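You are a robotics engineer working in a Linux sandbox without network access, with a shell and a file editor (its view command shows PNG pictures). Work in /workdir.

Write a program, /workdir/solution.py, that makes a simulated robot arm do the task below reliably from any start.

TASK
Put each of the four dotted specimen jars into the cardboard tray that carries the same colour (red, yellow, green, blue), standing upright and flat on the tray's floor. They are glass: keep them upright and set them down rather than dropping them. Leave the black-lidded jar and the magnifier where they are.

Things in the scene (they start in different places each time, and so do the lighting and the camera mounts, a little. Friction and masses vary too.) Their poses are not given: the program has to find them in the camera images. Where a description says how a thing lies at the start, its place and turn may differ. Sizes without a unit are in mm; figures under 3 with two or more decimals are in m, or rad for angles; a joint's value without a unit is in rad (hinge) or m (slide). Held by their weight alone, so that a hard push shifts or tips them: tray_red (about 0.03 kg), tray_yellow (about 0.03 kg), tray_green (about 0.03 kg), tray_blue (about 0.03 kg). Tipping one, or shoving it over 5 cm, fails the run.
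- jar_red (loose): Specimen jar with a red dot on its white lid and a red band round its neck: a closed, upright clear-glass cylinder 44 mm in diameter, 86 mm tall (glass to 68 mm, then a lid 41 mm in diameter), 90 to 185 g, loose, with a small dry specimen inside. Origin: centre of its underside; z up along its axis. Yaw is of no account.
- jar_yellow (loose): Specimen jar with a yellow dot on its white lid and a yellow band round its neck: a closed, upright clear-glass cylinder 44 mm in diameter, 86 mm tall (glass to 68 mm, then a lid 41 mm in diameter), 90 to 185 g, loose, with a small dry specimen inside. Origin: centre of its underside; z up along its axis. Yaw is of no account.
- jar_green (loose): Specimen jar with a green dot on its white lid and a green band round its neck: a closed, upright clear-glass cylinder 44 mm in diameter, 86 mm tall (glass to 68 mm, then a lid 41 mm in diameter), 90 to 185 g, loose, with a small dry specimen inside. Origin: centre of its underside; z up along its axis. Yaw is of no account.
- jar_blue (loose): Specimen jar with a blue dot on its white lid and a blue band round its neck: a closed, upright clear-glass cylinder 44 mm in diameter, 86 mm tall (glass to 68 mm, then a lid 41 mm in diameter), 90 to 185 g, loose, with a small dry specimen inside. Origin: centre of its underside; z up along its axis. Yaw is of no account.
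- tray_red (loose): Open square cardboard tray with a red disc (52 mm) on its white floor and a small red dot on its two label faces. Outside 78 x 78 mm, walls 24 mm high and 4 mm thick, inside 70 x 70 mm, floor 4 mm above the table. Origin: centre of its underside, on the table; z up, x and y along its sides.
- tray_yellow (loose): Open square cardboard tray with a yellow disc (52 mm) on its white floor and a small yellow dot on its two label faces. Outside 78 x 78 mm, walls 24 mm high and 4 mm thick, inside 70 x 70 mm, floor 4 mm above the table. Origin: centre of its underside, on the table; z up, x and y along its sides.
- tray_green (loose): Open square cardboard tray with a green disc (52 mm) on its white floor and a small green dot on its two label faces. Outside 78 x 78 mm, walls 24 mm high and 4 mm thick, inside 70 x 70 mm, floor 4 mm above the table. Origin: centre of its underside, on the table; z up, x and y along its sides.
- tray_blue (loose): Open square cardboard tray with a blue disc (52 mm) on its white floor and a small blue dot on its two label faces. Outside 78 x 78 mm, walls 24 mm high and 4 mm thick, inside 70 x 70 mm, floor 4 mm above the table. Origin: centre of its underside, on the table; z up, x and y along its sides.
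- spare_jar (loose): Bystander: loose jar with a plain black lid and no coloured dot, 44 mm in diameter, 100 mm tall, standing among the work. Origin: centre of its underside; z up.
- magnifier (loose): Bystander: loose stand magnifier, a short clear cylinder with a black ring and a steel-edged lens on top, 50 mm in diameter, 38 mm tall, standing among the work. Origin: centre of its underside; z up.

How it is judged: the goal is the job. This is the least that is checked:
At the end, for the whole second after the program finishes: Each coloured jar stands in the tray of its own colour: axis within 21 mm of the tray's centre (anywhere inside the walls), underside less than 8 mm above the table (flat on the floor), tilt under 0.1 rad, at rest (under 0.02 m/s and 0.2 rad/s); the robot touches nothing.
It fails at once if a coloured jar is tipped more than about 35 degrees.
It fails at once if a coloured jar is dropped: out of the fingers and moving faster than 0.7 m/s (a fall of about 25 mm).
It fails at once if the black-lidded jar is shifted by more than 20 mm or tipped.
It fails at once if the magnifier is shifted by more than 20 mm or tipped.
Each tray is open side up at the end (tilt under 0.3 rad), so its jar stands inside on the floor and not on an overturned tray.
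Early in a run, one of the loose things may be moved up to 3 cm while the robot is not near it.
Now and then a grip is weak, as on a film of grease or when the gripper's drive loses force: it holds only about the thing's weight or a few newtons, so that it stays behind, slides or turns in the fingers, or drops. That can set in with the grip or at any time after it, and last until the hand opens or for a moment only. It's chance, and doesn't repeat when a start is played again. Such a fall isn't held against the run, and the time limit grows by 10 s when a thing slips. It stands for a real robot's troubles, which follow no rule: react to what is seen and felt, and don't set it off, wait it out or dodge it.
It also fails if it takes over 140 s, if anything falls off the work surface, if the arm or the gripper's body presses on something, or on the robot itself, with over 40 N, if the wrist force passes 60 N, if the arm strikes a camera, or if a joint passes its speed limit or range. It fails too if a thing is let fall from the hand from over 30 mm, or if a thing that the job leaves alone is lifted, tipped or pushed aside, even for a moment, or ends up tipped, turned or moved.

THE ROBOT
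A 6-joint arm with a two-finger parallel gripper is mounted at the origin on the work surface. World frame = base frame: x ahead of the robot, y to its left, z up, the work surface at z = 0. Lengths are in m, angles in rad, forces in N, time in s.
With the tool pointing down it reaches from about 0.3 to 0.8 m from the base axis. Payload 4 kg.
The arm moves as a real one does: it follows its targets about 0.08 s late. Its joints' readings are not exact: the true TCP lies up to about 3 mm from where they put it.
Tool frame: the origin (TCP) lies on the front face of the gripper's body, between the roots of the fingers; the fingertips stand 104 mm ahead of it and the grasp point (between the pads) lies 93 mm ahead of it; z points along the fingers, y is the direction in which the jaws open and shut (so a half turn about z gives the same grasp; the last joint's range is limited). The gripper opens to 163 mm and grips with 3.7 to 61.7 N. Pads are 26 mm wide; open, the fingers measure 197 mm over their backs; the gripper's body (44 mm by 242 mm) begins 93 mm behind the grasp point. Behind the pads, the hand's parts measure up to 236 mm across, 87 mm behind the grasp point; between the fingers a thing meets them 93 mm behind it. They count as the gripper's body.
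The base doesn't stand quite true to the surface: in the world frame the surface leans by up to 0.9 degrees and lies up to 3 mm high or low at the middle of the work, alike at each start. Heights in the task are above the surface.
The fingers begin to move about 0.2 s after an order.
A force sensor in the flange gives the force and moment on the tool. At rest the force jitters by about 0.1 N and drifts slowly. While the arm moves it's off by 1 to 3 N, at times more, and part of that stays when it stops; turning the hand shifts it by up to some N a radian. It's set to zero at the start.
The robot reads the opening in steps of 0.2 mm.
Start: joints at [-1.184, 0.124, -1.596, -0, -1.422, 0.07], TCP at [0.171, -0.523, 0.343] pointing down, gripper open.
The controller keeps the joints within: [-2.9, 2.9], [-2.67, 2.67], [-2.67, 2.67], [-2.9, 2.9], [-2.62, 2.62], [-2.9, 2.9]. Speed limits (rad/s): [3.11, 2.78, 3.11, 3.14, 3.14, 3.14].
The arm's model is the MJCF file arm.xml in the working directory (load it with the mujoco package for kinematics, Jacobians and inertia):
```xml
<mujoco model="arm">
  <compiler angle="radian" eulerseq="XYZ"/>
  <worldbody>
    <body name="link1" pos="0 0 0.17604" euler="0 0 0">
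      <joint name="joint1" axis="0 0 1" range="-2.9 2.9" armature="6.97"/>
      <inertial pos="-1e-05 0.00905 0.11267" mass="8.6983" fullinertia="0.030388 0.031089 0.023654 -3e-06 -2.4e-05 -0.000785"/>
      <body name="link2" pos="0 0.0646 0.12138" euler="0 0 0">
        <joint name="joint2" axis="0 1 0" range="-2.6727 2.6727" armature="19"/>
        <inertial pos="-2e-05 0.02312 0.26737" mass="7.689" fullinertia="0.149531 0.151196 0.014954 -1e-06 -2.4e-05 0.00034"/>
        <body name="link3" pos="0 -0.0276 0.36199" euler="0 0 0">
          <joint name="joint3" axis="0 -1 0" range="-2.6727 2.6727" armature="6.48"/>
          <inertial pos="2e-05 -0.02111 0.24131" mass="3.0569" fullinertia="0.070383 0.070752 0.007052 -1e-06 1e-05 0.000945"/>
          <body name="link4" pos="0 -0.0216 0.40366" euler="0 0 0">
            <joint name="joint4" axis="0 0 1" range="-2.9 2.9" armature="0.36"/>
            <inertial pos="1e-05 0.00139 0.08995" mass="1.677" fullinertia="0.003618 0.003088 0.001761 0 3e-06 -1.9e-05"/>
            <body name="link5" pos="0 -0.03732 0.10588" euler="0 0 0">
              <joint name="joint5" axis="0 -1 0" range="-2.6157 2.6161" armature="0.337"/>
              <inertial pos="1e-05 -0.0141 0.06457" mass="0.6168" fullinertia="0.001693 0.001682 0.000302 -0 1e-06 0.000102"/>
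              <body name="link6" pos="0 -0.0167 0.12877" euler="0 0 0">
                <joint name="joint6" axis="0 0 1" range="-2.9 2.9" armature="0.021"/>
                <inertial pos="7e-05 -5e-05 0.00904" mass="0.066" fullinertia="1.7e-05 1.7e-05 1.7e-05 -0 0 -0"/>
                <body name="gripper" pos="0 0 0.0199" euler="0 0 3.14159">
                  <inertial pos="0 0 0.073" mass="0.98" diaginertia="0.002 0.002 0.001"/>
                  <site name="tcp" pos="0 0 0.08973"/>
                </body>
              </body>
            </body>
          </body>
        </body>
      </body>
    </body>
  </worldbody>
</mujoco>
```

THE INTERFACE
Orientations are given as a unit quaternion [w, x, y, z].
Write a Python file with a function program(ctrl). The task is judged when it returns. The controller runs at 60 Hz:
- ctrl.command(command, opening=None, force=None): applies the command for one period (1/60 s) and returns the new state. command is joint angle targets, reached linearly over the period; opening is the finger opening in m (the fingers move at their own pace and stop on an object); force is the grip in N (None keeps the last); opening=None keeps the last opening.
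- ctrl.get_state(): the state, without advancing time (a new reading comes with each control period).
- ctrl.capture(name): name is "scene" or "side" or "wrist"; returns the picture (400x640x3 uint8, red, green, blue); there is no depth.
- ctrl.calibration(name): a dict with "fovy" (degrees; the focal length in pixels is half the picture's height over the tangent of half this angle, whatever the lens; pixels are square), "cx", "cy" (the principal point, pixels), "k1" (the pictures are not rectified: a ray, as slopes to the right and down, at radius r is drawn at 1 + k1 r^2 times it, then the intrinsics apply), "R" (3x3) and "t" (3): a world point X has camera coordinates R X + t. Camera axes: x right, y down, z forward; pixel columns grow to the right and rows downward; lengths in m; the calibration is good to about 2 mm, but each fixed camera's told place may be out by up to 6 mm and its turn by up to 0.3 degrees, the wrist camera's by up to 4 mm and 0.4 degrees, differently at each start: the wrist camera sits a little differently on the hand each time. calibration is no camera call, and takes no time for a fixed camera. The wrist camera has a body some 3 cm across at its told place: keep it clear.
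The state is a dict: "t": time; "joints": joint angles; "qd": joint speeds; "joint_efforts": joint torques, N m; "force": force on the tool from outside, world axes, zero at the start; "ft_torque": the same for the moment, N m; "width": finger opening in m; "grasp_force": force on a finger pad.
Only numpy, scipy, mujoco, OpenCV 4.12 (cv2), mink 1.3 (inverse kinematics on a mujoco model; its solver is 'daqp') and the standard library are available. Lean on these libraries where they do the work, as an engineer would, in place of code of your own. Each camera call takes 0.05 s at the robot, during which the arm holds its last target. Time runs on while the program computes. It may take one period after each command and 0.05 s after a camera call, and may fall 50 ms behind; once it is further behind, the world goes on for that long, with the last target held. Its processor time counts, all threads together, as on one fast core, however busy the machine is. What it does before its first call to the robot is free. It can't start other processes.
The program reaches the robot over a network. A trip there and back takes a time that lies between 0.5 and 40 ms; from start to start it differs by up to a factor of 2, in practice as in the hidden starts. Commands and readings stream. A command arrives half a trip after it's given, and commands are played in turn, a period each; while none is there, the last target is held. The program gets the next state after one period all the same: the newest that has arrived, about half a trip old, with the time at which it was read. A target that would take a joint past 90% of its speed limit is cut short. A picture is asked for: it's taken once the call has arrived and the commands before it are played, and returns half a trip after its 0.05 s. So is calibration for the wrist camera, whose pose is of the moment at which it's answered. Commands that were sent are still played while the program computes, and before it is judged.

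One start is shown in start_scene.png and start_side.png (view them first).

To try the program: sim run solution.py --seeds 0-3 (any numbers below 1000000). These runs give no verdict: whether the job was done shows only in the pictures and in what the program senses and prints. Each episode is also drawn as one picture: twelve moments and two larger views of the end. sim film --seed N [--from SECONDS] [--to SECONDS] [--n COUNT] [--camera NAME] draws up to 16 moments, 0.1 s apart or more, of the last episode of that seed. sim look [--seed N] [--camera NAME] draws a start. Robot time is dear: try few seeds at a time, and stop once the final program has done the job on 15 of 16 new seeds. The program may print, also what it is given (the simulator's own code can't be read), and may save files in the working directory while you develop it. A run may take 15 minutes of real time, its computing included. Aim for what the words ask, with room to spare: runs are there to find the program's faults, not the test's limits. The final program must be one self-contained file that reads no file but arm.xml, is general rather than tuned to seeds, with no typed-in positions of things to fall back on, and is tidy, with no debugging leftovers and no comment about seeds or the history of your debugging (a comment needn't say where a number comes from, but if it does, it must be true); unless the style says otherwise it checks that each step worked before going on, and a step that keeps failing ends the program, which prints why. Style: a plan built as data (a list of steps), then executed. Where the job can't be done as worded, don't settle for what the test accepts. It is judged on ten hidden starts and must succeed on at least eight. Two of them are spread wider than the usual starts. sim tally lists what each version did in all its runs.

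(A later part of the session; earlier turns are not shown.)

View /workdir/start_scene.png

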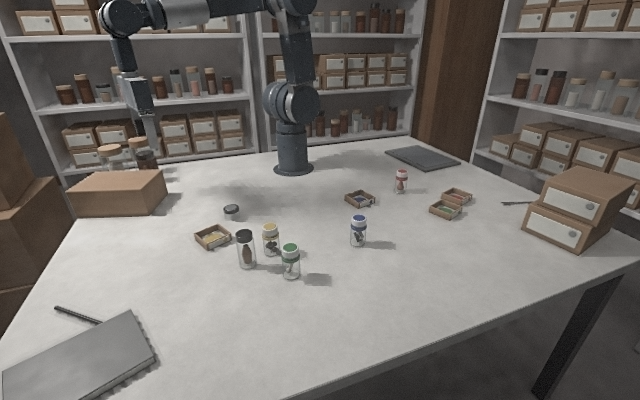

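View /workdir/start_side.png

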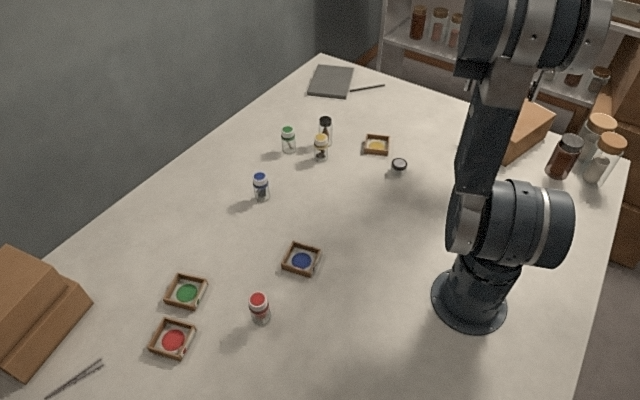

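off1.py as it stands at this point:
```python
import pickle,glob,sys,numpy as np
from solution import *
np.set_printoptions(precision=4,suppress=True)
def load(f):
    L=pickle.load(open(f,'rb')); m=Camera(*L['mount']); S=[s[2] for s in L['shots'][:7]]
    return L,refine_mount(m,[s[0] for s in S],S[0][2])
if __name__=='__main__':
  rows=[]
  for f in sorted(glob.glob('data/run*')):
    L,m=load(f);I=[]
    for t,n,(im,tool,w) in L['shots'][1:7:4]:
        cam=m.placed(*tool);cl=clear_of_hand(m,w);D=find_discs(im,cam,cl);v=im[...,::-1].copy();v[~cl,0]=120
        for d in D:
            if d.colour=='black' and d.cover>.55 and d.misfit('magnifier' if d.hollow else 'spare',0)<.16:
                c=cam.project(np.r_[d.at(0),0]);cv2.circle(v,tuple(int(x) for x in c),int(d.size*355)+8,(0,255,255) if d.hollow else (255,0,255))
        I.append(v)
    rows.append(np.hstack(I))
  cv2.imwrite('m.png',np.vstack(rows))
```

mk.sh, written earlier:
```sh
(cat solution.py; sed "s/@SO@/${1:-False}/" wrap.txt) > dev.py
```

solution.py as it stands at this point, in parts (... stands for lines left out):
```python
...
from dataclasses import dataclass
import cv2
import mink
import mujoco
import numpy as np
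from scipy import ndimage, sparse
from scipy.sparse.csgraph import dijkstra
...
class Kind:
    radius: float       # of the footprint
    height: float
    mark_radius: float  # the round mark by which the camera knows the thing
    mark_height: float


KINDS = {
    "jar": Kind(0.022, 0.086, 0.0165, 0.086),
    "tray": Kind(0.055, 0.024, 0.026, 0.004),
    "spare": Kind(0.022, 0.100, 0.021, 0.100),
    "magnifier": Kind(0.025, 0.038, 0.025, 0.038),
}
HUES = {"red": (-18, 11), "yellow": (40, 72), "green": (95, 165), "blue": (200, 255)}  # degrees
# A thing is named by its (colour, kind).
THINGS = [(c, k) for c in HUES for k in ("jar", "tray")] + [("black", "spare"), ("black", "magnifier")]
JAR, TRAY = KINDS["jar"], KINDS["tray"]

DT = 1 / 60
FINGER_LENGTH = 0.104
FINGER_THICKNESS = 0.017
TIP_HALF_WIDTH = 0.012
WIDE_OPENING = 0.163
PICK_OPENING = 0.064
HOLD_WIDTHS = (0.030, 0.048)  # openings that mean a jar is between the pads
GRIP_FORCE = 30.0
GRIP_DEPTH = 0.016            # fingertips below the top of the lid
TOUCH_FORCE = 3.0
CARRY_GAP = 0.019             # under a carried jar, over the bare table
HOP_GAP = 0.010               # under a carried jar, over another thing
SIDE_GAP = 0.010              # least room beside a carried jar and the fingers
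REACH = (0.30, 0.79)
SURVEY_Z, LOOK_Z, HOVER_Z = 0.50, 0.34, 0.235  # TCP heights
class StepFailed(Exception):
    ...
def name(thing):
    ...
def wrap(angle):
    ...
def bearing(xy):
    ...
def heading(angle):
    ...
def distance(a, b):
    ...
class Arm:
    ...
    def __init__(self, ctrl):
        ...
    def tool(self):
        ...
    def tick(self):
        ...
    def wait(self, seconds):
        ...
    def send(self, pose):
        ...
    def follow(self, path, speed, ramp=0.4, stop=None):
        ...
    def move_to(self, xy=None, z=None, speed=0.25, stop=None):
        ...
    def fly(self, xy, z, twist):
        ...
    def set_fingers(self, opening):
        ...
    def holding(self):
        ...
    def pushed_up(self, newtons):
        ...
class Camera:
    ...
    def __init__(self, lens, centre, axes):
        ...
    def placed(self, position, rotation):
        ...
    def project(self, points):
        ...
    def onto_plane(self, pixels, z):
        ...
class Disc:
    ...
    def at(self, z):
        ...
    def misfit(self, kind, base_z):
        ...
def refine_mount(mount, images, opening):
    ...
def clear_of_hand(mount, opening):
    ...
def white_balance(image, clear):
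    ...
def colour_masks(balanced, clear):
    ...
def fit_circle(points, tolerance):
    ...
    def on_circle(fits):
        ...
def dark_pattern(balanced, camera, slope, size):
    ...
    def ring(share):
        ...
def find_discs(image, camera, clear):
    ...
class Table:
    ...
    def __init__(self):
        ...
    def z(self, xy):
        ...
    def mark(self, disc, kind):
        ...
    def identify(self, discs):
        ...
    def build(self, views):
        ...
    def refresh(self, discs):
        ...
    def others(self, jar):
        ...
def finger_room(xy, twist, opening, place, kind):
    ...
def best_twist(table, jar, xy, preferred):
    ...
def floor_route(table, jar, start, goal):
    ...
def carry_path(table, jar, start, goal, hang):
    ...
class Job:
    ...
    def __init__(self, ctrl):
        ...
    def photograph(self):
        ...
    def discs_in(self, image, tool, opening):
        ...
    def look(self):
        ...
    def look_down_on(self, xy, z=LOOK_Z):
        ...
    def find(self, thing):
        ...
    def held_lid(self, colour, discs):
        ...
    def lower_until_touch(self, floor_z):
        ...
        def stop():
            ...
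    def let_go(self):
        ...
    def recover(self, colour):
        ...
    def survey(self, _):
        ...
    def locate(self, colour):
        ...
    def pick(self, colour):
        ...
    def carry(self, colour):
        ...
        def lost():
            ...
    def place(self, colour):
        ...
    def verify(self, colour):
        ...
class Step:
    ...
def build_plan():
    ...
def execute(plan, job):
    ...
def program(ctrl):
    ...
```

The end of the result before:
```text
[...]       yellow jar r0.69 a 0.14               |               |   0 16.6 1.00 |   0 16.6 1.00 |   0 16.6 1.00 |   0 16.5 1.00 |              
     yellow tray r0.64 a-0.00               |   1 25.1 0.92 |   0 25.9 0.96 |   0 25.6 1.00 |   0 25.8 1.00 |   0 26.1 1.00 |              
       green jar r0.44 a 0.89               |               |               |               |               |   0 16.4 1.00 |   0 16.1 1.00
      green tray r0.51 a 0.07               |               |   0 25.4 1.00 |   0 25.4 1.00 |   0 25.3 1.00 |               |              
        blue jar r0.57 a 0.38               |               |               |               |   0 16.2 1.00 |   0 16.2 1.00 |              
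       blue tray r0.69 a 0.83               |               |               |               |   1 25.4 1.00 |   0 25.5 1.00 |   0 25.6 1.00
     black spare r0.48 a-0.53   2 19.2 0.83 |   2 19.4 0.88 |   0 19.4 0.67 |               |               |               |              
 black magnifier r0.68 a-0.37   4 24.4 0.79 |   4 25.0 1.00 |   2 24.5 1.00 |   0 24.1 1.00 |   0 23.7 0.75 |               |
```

```bash
cd /workdir; sed -i 's/0.086, 0.0165, 0.086/0.086, 0.016, 0.086/; s/0.100, 0.021, 0.100/0.100, 0.020, 0.096/; s/0.038, 0.025, 0.038/0.038, 0.025, 0.033/' solution.py; rm data/run_798305.pkl; sh mk.sh; sim run dev.py --seeds 0-1
```

```text
seed 0: ran (63.63 s, 0.23 s of it while the program computed)
  peaks (forces smoothed over 0.04 s; joint_speed as a share of its limit): {'wrist_N': 17.36, 'joint_speed': 0.53}
  printed:
    mount [ 0.0018 -0.0013  0.0025] plane [-0.0095  0.0089  0.0027]
    20.8 red lid [  1.7   0.4 -19.4] w40.5; lid [  1.7   0.4 -19.2] w40.5; lid [  1.9   0.4 -19.6] w40.5; touch True dz-1.7; miss 1.0
    33.6 yellow MOVED yellow jar 15 in locate; lid [  2.8   0.4 -21.9] w40.5; lid [  2.7   0.4 -21.7] w40.5; lid [  2.8   0.4 -21.8] w40.5; touch True dz-1.7; miss 2.8
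    48.2 green lid [  1.6   0.5 -19.1] w40.3; lid [  1.6   0.5 -19. ] w40.3; lid [  1.8   0.4 -19.5] w40.3; touch True dz-0.7; miss 1.0
    62.3 blue lid [  3.    0.4 -22.3] w40.5; lid [  2.9   0.4 -22.1] w40.5; lid [  3.    0.4 -22.3] w40.5; touch True dz-1.3; miss 3.6
    All four jars were seen standing in their trays.
    data/run_651085.pkl
seed 1: ran (67.78 s, 0.12 s of it while the program computed)
  peaks (forces smoothed over 0.04 s; joint_speed as a share of its limit): {'wrist_N': 17.63, 'joint_speed': 0.45}
  printed:
    mount [0.0006 0.0024 0.0019] plane [-0.0052  0.0059  0.001 ]
    24.2 red lid [  2.2   0.3 -20.8] w40.5; lid [  2.1   0.3 -20.8] w40.5; lid [  1.9   0.3 -20.4] w40.5; touch True dz-2.0; miss 0.6
    38.0 yellow lid [  2.7   0.3 -21.6] w40.5; lid [  2.6   0.4 -21.4] w40.5; lid [  2.6   0.4 -21.4] w40.5; touch True dz-2.3; miss 3.6
    53.4 green lid [  2.2   0.3 -20.5] w40.5; lid [  2.1   0.3 -20.4] w40.5; lid [  2.3   0.3 -20.6] w40.5; touch True dz-1.8; miss 1.2
    66.5 blue lid [  1.9   0.2 -19.7] w40.5; lid [  1.7   0.2 -19.3] w40.5; lid [  1.9   0.3 -19.8] w40.5; touch True dz-1.7; miss 1.5
    All four jars were seen standing in their trays.
    data/run_639983.pkl
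seed 0 drawn, picture: /workdir/pics/film_13_0.png
seed 1 drawn, picture: /workdir/pics/film_13_1.png
2 run
```

View /workdir/pics/film_13_0.png

```bash
cd /workdir; cat > shots.py <<'E'
from off1 import *
L,m=load(sys.argv[1]);a,b=map(float,sys.argv[2:4]);I=[]
for t,n,(im,tool,w) in L['shots']:
    if a<=t<=b:
        cam=m.placed(*tool);v=im[...,::-1].copy()
        for d in find_discs(im,cam,clear_of_hand(m,w)):
            if d.kinds:
                P=cam.project(cam.centre+np.c_[d.slope+d.size*heading(np.linspace(0,6.3,40)),-np.ones(40)]);cv2.polylines(v,[P.round().astype(np.int32)],1,(255,255,0))
                cv2.putText(v,'%.2f'%d.cover,tuple(int(x) for x in P[0]),0,.4,(0,255,255))
        cv2.putText(v,'%.1f %s'%(t,n),(5,390),0,.6,(255,255,255));I.append(v)
I=I[:8];I+=[I[0]*0]*(len(I)%2)
cv2.imwrite('m.png',np.vstack([np.hstack(I[i:i+2]) for i in range(0,len(I),2)]))
E
cat > tr.py <<'E'
import pickle,sys,numpy as np
L=pickle.load(open(sys.argv[1],'rb'));a,b=map(float,sys.argv[2:4]);T=np.array(L['trace']);print([(round(t,1),n) for t,n in L['events'] if a-5<t<b])
for r in T[(T[:,0]>a)&(T[:,0]<b)][::int(sys.argv[4])]: print('%.2f xyz %.3f %.3f %.4f F %5.1f %5.1f %5.1f w %.1f g %.1f'%(*r[:4],*r[5:8],r[8]*1000,r[9]))
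E
python shots.py data/run_651085.pkl 22 34; python tr.py data/run_651085.pkl 12.5 20 5
```

View /workdir/m.png

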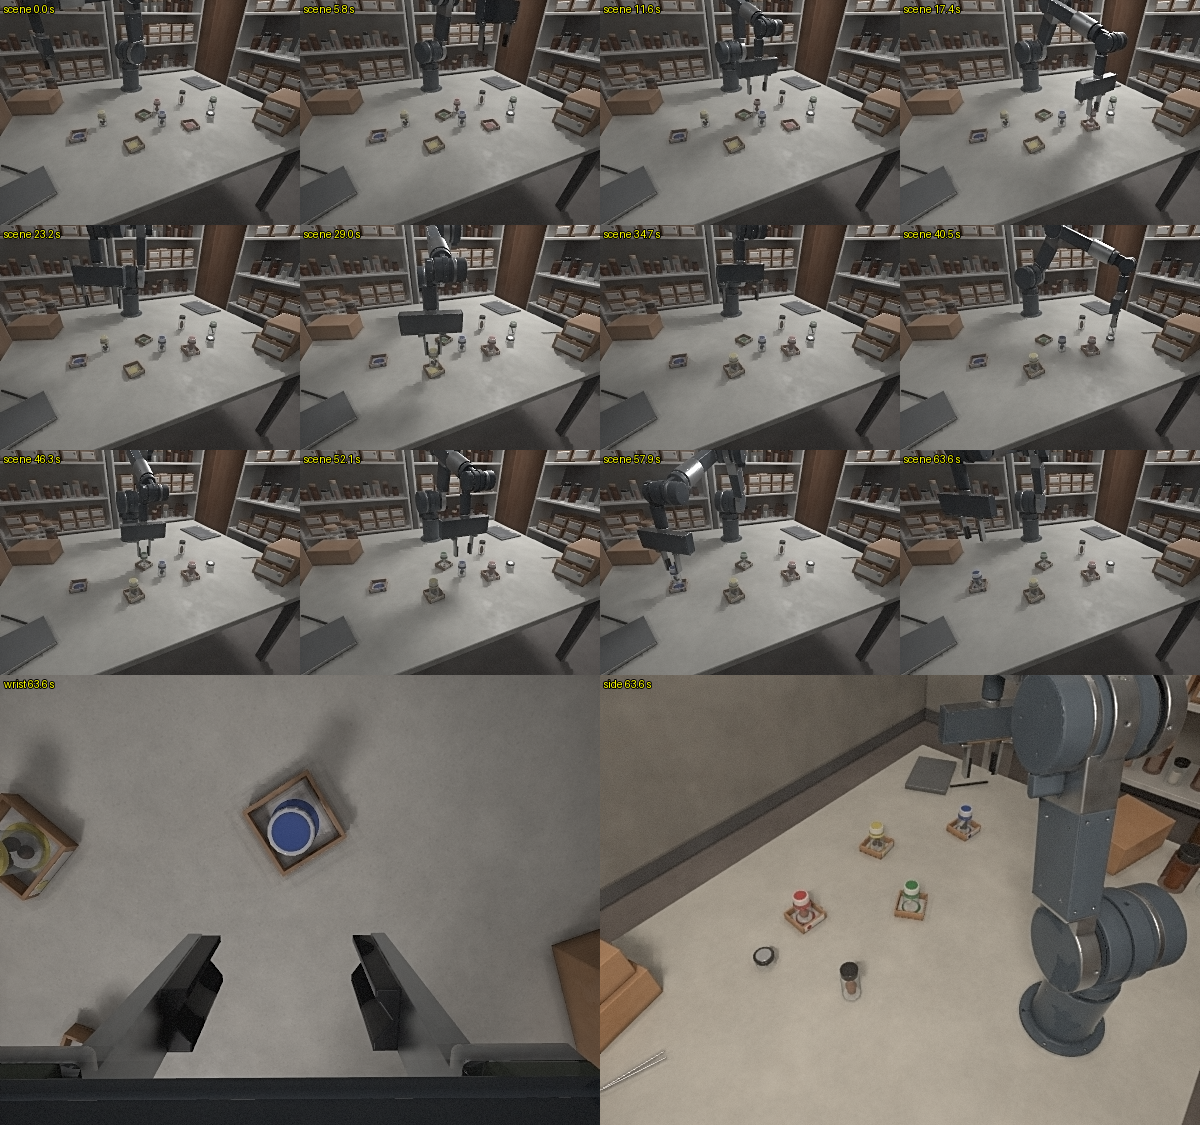

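```text
[(8.0, 'locate red'), (11.0, 'pick red'), (14.8, 'carry red'), (16.4, 'place red'), (19.8, 'verify red')]
12.51 xyz 0.439 0.047 0.2064 F  -7.5  -2.2  -0.6 w 64.0 g 0.0
12.59 xyz 0.439 0.047 0.1989 F  -7.5  -2.9  -0.2 w 64.0 g 0.0
12.68 xyz 0.440 0.047 0.1915 F  -7.5  -3.9  -0.2 w 64.0 g 0.0
12.76 xyz 0.440 0.047 0.1841 F  -7.3  -3.4   0.5 w 64.0 g 0.0
12.84 xyz 0.440 0.047 0.1773 F  -7.8  -3.5   0.3 w 64.0 g 0.0
12.93 xyz 0.440 0.047 0.1736 F  -6.7  -4.2  -0.6 w 64.0 g 0.0
13.01 xyz 0.440 0.047 0.1729 F  -6.6  -4.1  -0.3 w 64.0 g 0.0
13.09 xyz 0.440 0.047 0.1729 F  -6.6  -3.2   0.4 w 64.0 g 0.0
13.18 xyz 0.440 0.047 0.1729 F  -7.0  -3.5  -0.0 w 64.0 g 0.0
13.26 xyz 0.440 0.047 0.1729 F  -6.9  -3.7  -0.0 w 62.5 g 0.0
13.34 xyz 0.440 0.047 0.1729 F  -7.4  -3.6   0.2 w 50.3 g 0.0
13.43 xyz 0.440 0.047 0.1729 F  -7.6  -3.4  -0.9 w 40.5 g 30.0
13.51 xyz 0.440 0.047 0.1729 F  -7.6  -3.3  -0.8 w 40.5 g 30.0
13.59 xyz 0.440 0.047 0.1729 F  -7.5  -3.4  -1.0 w 40.5 g 30.0
13.68 xyz 0.440 0.047 0.1729 F  -7.5  -3.4  -1.0 w 40.5 g 30.0
13.76 xyz 0.440 0.047 0.1729 F  -7.5  -3.5  -1.1 w 40.5 g 30.0
13.91 xyz 0.440 0.047 0.1730 F  -7.5  -3.4  -0.7 w 40.5 g 30.0
13.99 xyz 0.440 0.047 0.1740 F  -7.6  -3.5  -0.7 w 40.5 g 30.0
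14.07 xyz 0.440 0.047 0.1773 F  -7.0  -3.2  -1.2 w 40.5 g 30.0
14.16 xyz 0.440 0.047 0.1819 F  -7.3  -3.1  -1.5 w 40.5 g 30.0
14.24 xyz 0.440 0.047 0.1866 F  -7.3  -3.8  -1.5 w 40.5 g 30.0
14.32 xyz 0.440 0.047 0.1903 F  -6.9  -3.4  -1.4 w 40.5 g 30.0
14.41 xyz 0.440 0.047 0.1918 F  -6.4  -4.0  -0.8 w 40.5 g 30.0
14.49 xyz 0.440 0.047 0.1919 F  -6.8  -3.6  -0.9 w 40.5 g 30.0
14.57 xyz 0.440 0.047 0.1919 F  -7.2  -3.8  -1.2 w 40.5 g 30.0
14.66 xyz 0.440 0.047 0.1919 F  -7.3  -3.8  -1.4 w 40.5 g 30.0
14.81 xyz 0.440 0.047 0.1919 F  -6.8  -3.5  -1.1 w 40.5 g 30.0
14.89 xyz 0.440 0.049 0.1919 F  -7.1  -3.9  -1.1 w 40.5 g 30.0
14.97 xyz 0.441 0.056 0.1920 F  -7.5  -4.2  -1.4 w 40.5 g 30.0
15.06 xyz 0.444 0.068 0.1921 F  -8.0  -4.7  -0.7 w 40.5 g 30.0
15.14 xyz 0.454 0.080 0.1921 F  -9.8  -3.7  -1.3 w 40.5 g 30.0
15.22 xyz 0.468 0.089 0.1920 F  -7.9  -2.7  -1.0 w 40.5 g 30.0
15.31 xyz 0.483 0.096 0.1919 F  -8.6  -3.7  -1.8 w 40.5 g 30.0
15.39 xyz 0.498 0.104 0.1919 F  -6.5  -5.0  -0.6 w 40.5 g 30.0
15.47 xyz 0.512 0.111 0.1919 F  -7.5  -4.7  -1.0 w 40.5 g 30.0
15.56 xyz 0.526 0.118 0.1966 F  -6.9  -5.5  -1.5 w 40.5 g 30.0
15.64 xyz 0.539 0.124 0.2051 F  -5.8  -5.0  -2.6 w 40.5 g 30.0
15.72 xyz 0.553 0.132 0.2066 F  -6.7  -4.7  -0.3 w 40.5 g 30.0
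15.81 xyz 0.568 0.139 0.2065 F  -7.4  -4.5   0.5 w 40.5 g 30.0
15.89 xyz 0.583 0.146 0.2064 F  -6.7  -4.4  -1.5 w 40.5 g 30.0
15.97 xyz 0.598 0.153 0.2064 F  -7.6  -3.7  -1.8 w 40.5 g 30.0
16.06 xyz 0.614 0.158 0.2063 F  -6.6  -4.7  -1.1 w 40.5 g 30.0
16.14 xyz 0.630 0.160 0.2061 F  -6.8  -4.3  -1.5 w 40.5 g 30.0
16.23 xyz 0.643 0.159 0.2060 F  -6.5  -4.2  -1.4 w 40.5 g 30.0
16.31 xyz 0.650 0.159 0.2059 F  -6.8  -5.2  -0.8 w 40.5 g 30.0
16.39 xyz 0.651 0.159 0.2059 F  -6.9  -5.0  -1.2 w 40.5 g 30.0
16.48 xyz 0.652 0.159 0.2059 F  -7.0  -4.0  -1.8 w 40.5 g 30.0
16.56 xyz 0.652 0.159 0.2059 F  -7.5  -4.4  -1.3 w 40.5 g 30.0
16.64 xyz 0.652 0.159 0.2059 F  -7.7  -3.8  -1.0 w 40.5 g 30.0
16.79 xyz 0.652 0.159 0.2059 F  -7.5  -4.4  -2.0 w 40.5 g 30.0
16.88 xyz 0.652 0.159 0.2057 F  -7.1  -4.2  -1.3 w 40.5 g 30.0
16.96 xyz 0.652 0.159 0.2044 F  -7.3  -4.6  -1.4 w 40.5 g 30.0
17.04 xyz 0.652 0.159 0.2017 F  -7.6  -4.6  -0.2 w 40.5 g 30.0
17.12 xyz 0.652 0.159 0.1984 F  -7.5  -4.1   0.3 w 40.5 g 30.0
17.21 xyz 0.652 0.159 0.1952 F  -7.2  -4.4  -1.2 w 40.5 g 30.0
17.29 xyz 0.652 0.159 0.1920 F  -7.6  -4.5  -1.1 w 40.5 g 30.0
17.38 xyz 0.652 0.159 0.1887 F  -7.4  -4.8  -1.6 w 40.5 g 30.0
17.46 xyz 0.652 0.159 0.1855 F  -7.7  -4.7  -1.5 w 40.5 g 30.0
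17.54 xyz 0.652 0.159 0.1830 F  -7.3  -3.9  -1.6 w 40.5 g 30.0
17.62 xyz 0.652 0.159 0.1820 F  -7.5  -3.9  -2.0 w 40.5 g 30.0
17.71 xyz 0.652 0.159 0.1819 F  -8.0  -4.3  -1.3 w 40.5 g 30.0
17.79 xyz 0.652 0.159 0.1818 F  -7.7  -4.0  -1.1 w 40.5 g 30.0
17.88 xyz 0.652 0.159 0.1814 F  -7.6  -3.9  -1.2 w 40.5 g 30.0
17.96 xyz 0.652 0.159 0.1807 F  -7.5  -4.0  -0.7 w 40.5 g 30.0
18.04 xyz 0.652 0.159 0.1798 F  -7.0  -4.1  -0.5 w 40.5 g 30.0
18.12 xyz 0.652 0.159 0.1790 F  -7.2  -4.0  -0.8 w 40.5 g 30.0
18.21 xyz 0.652 0.159 0.1782 F  -8.1  -4.5  -1.4 w 40.5 g 30.0
18.29 xyz 0.652 0.159 0.1774 F  -6.8  -4.6  -1.0 w 40.5 g 30.0
18.38 xyz 0.652 0.159 0.1765 F  -7.3  -4.4  -0.5 w 40.5 g 30.0
18.46 xyz 0.652 0.159 0.1757 F  -7.3  -4.7  -0.6 w 40.5 g 30.0
18.54 xyz 0.652 0.159 0.1749 F  -7.3  -4.4  -0.3 w 40.5 g 30.0
18.62 xyz 0.652 0.159 0.1741 F  -7.4  -4.2   3.0 w 40.5 g 30.0
18.71 xyz 0.652 0.159 0.1742 F  -9.4  -4.0  11.0 w 40.5 g 30.0
18.79 xyz 0.652 0.159 0.1742 F  -9.7  -4.4  11.0 w 40.5 g 30.0
18.88 xyz 0.652 0.159 0.1742 F  -9.9  -4.4  11.0 w 40.5 g 30.0
18.96 xyz 0.652 0.159 0.1742 F  -7.9  -4.6  -1.3 w 43.6 g 0.0
19.04 xyz 0.652 0.159 0.1742 F  -7.5  -4.6  -0.1 w 56.9 g 0.0
19.12 xyz 0.652 0.159 0.1742 F  -7.3  -4.6  -0.1 w 62.8 g 0.0
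19.21 xyz 0.652 0.159 0.1742 F  -7.4  -4.3  -0.3 w 63.7 g 0.0
19.29 xyz 0.652 0.159 0.1743 F  -7.5  -4.5  -0.3 w 64.0 g 0.0
19.38 xyz 0.652 0.159 0.1774 F  -7.6  -4.2  -0.3 w 64.0 g 0.0
19.46 xyz 0.652 0.159 0.1895 F  -6.9  -3.8  -0.9 w 64.0 g 0.0
19.54 xyz 0.652 0.159 0.2086 F  -7.9  -4.8  -2.1 w 64.0 g 0.0
19.62 xyz 0.652 0.159 0.2258 F  -7.7  -3.3  -0.8 w 64.0 g 0.0
19.71 xyz 0.652 0.159 0.2339 F  -7.6  -4.7   1.0 w 64.0 g 0.0
19.79 xyz 0.652 0.159 0.2350 F  -7.7  -4.2   1.3 w 64.0 g 0.0
19.88 xyz 0.651 0.159 0.2355 F  -8.0  -4.6  -1.2 w 64.0 g 0.0
19.96 xyz 0.649 0.158 0.2398 F  -7.1  -4.2   0.5 w 64.0 g 0.0
```

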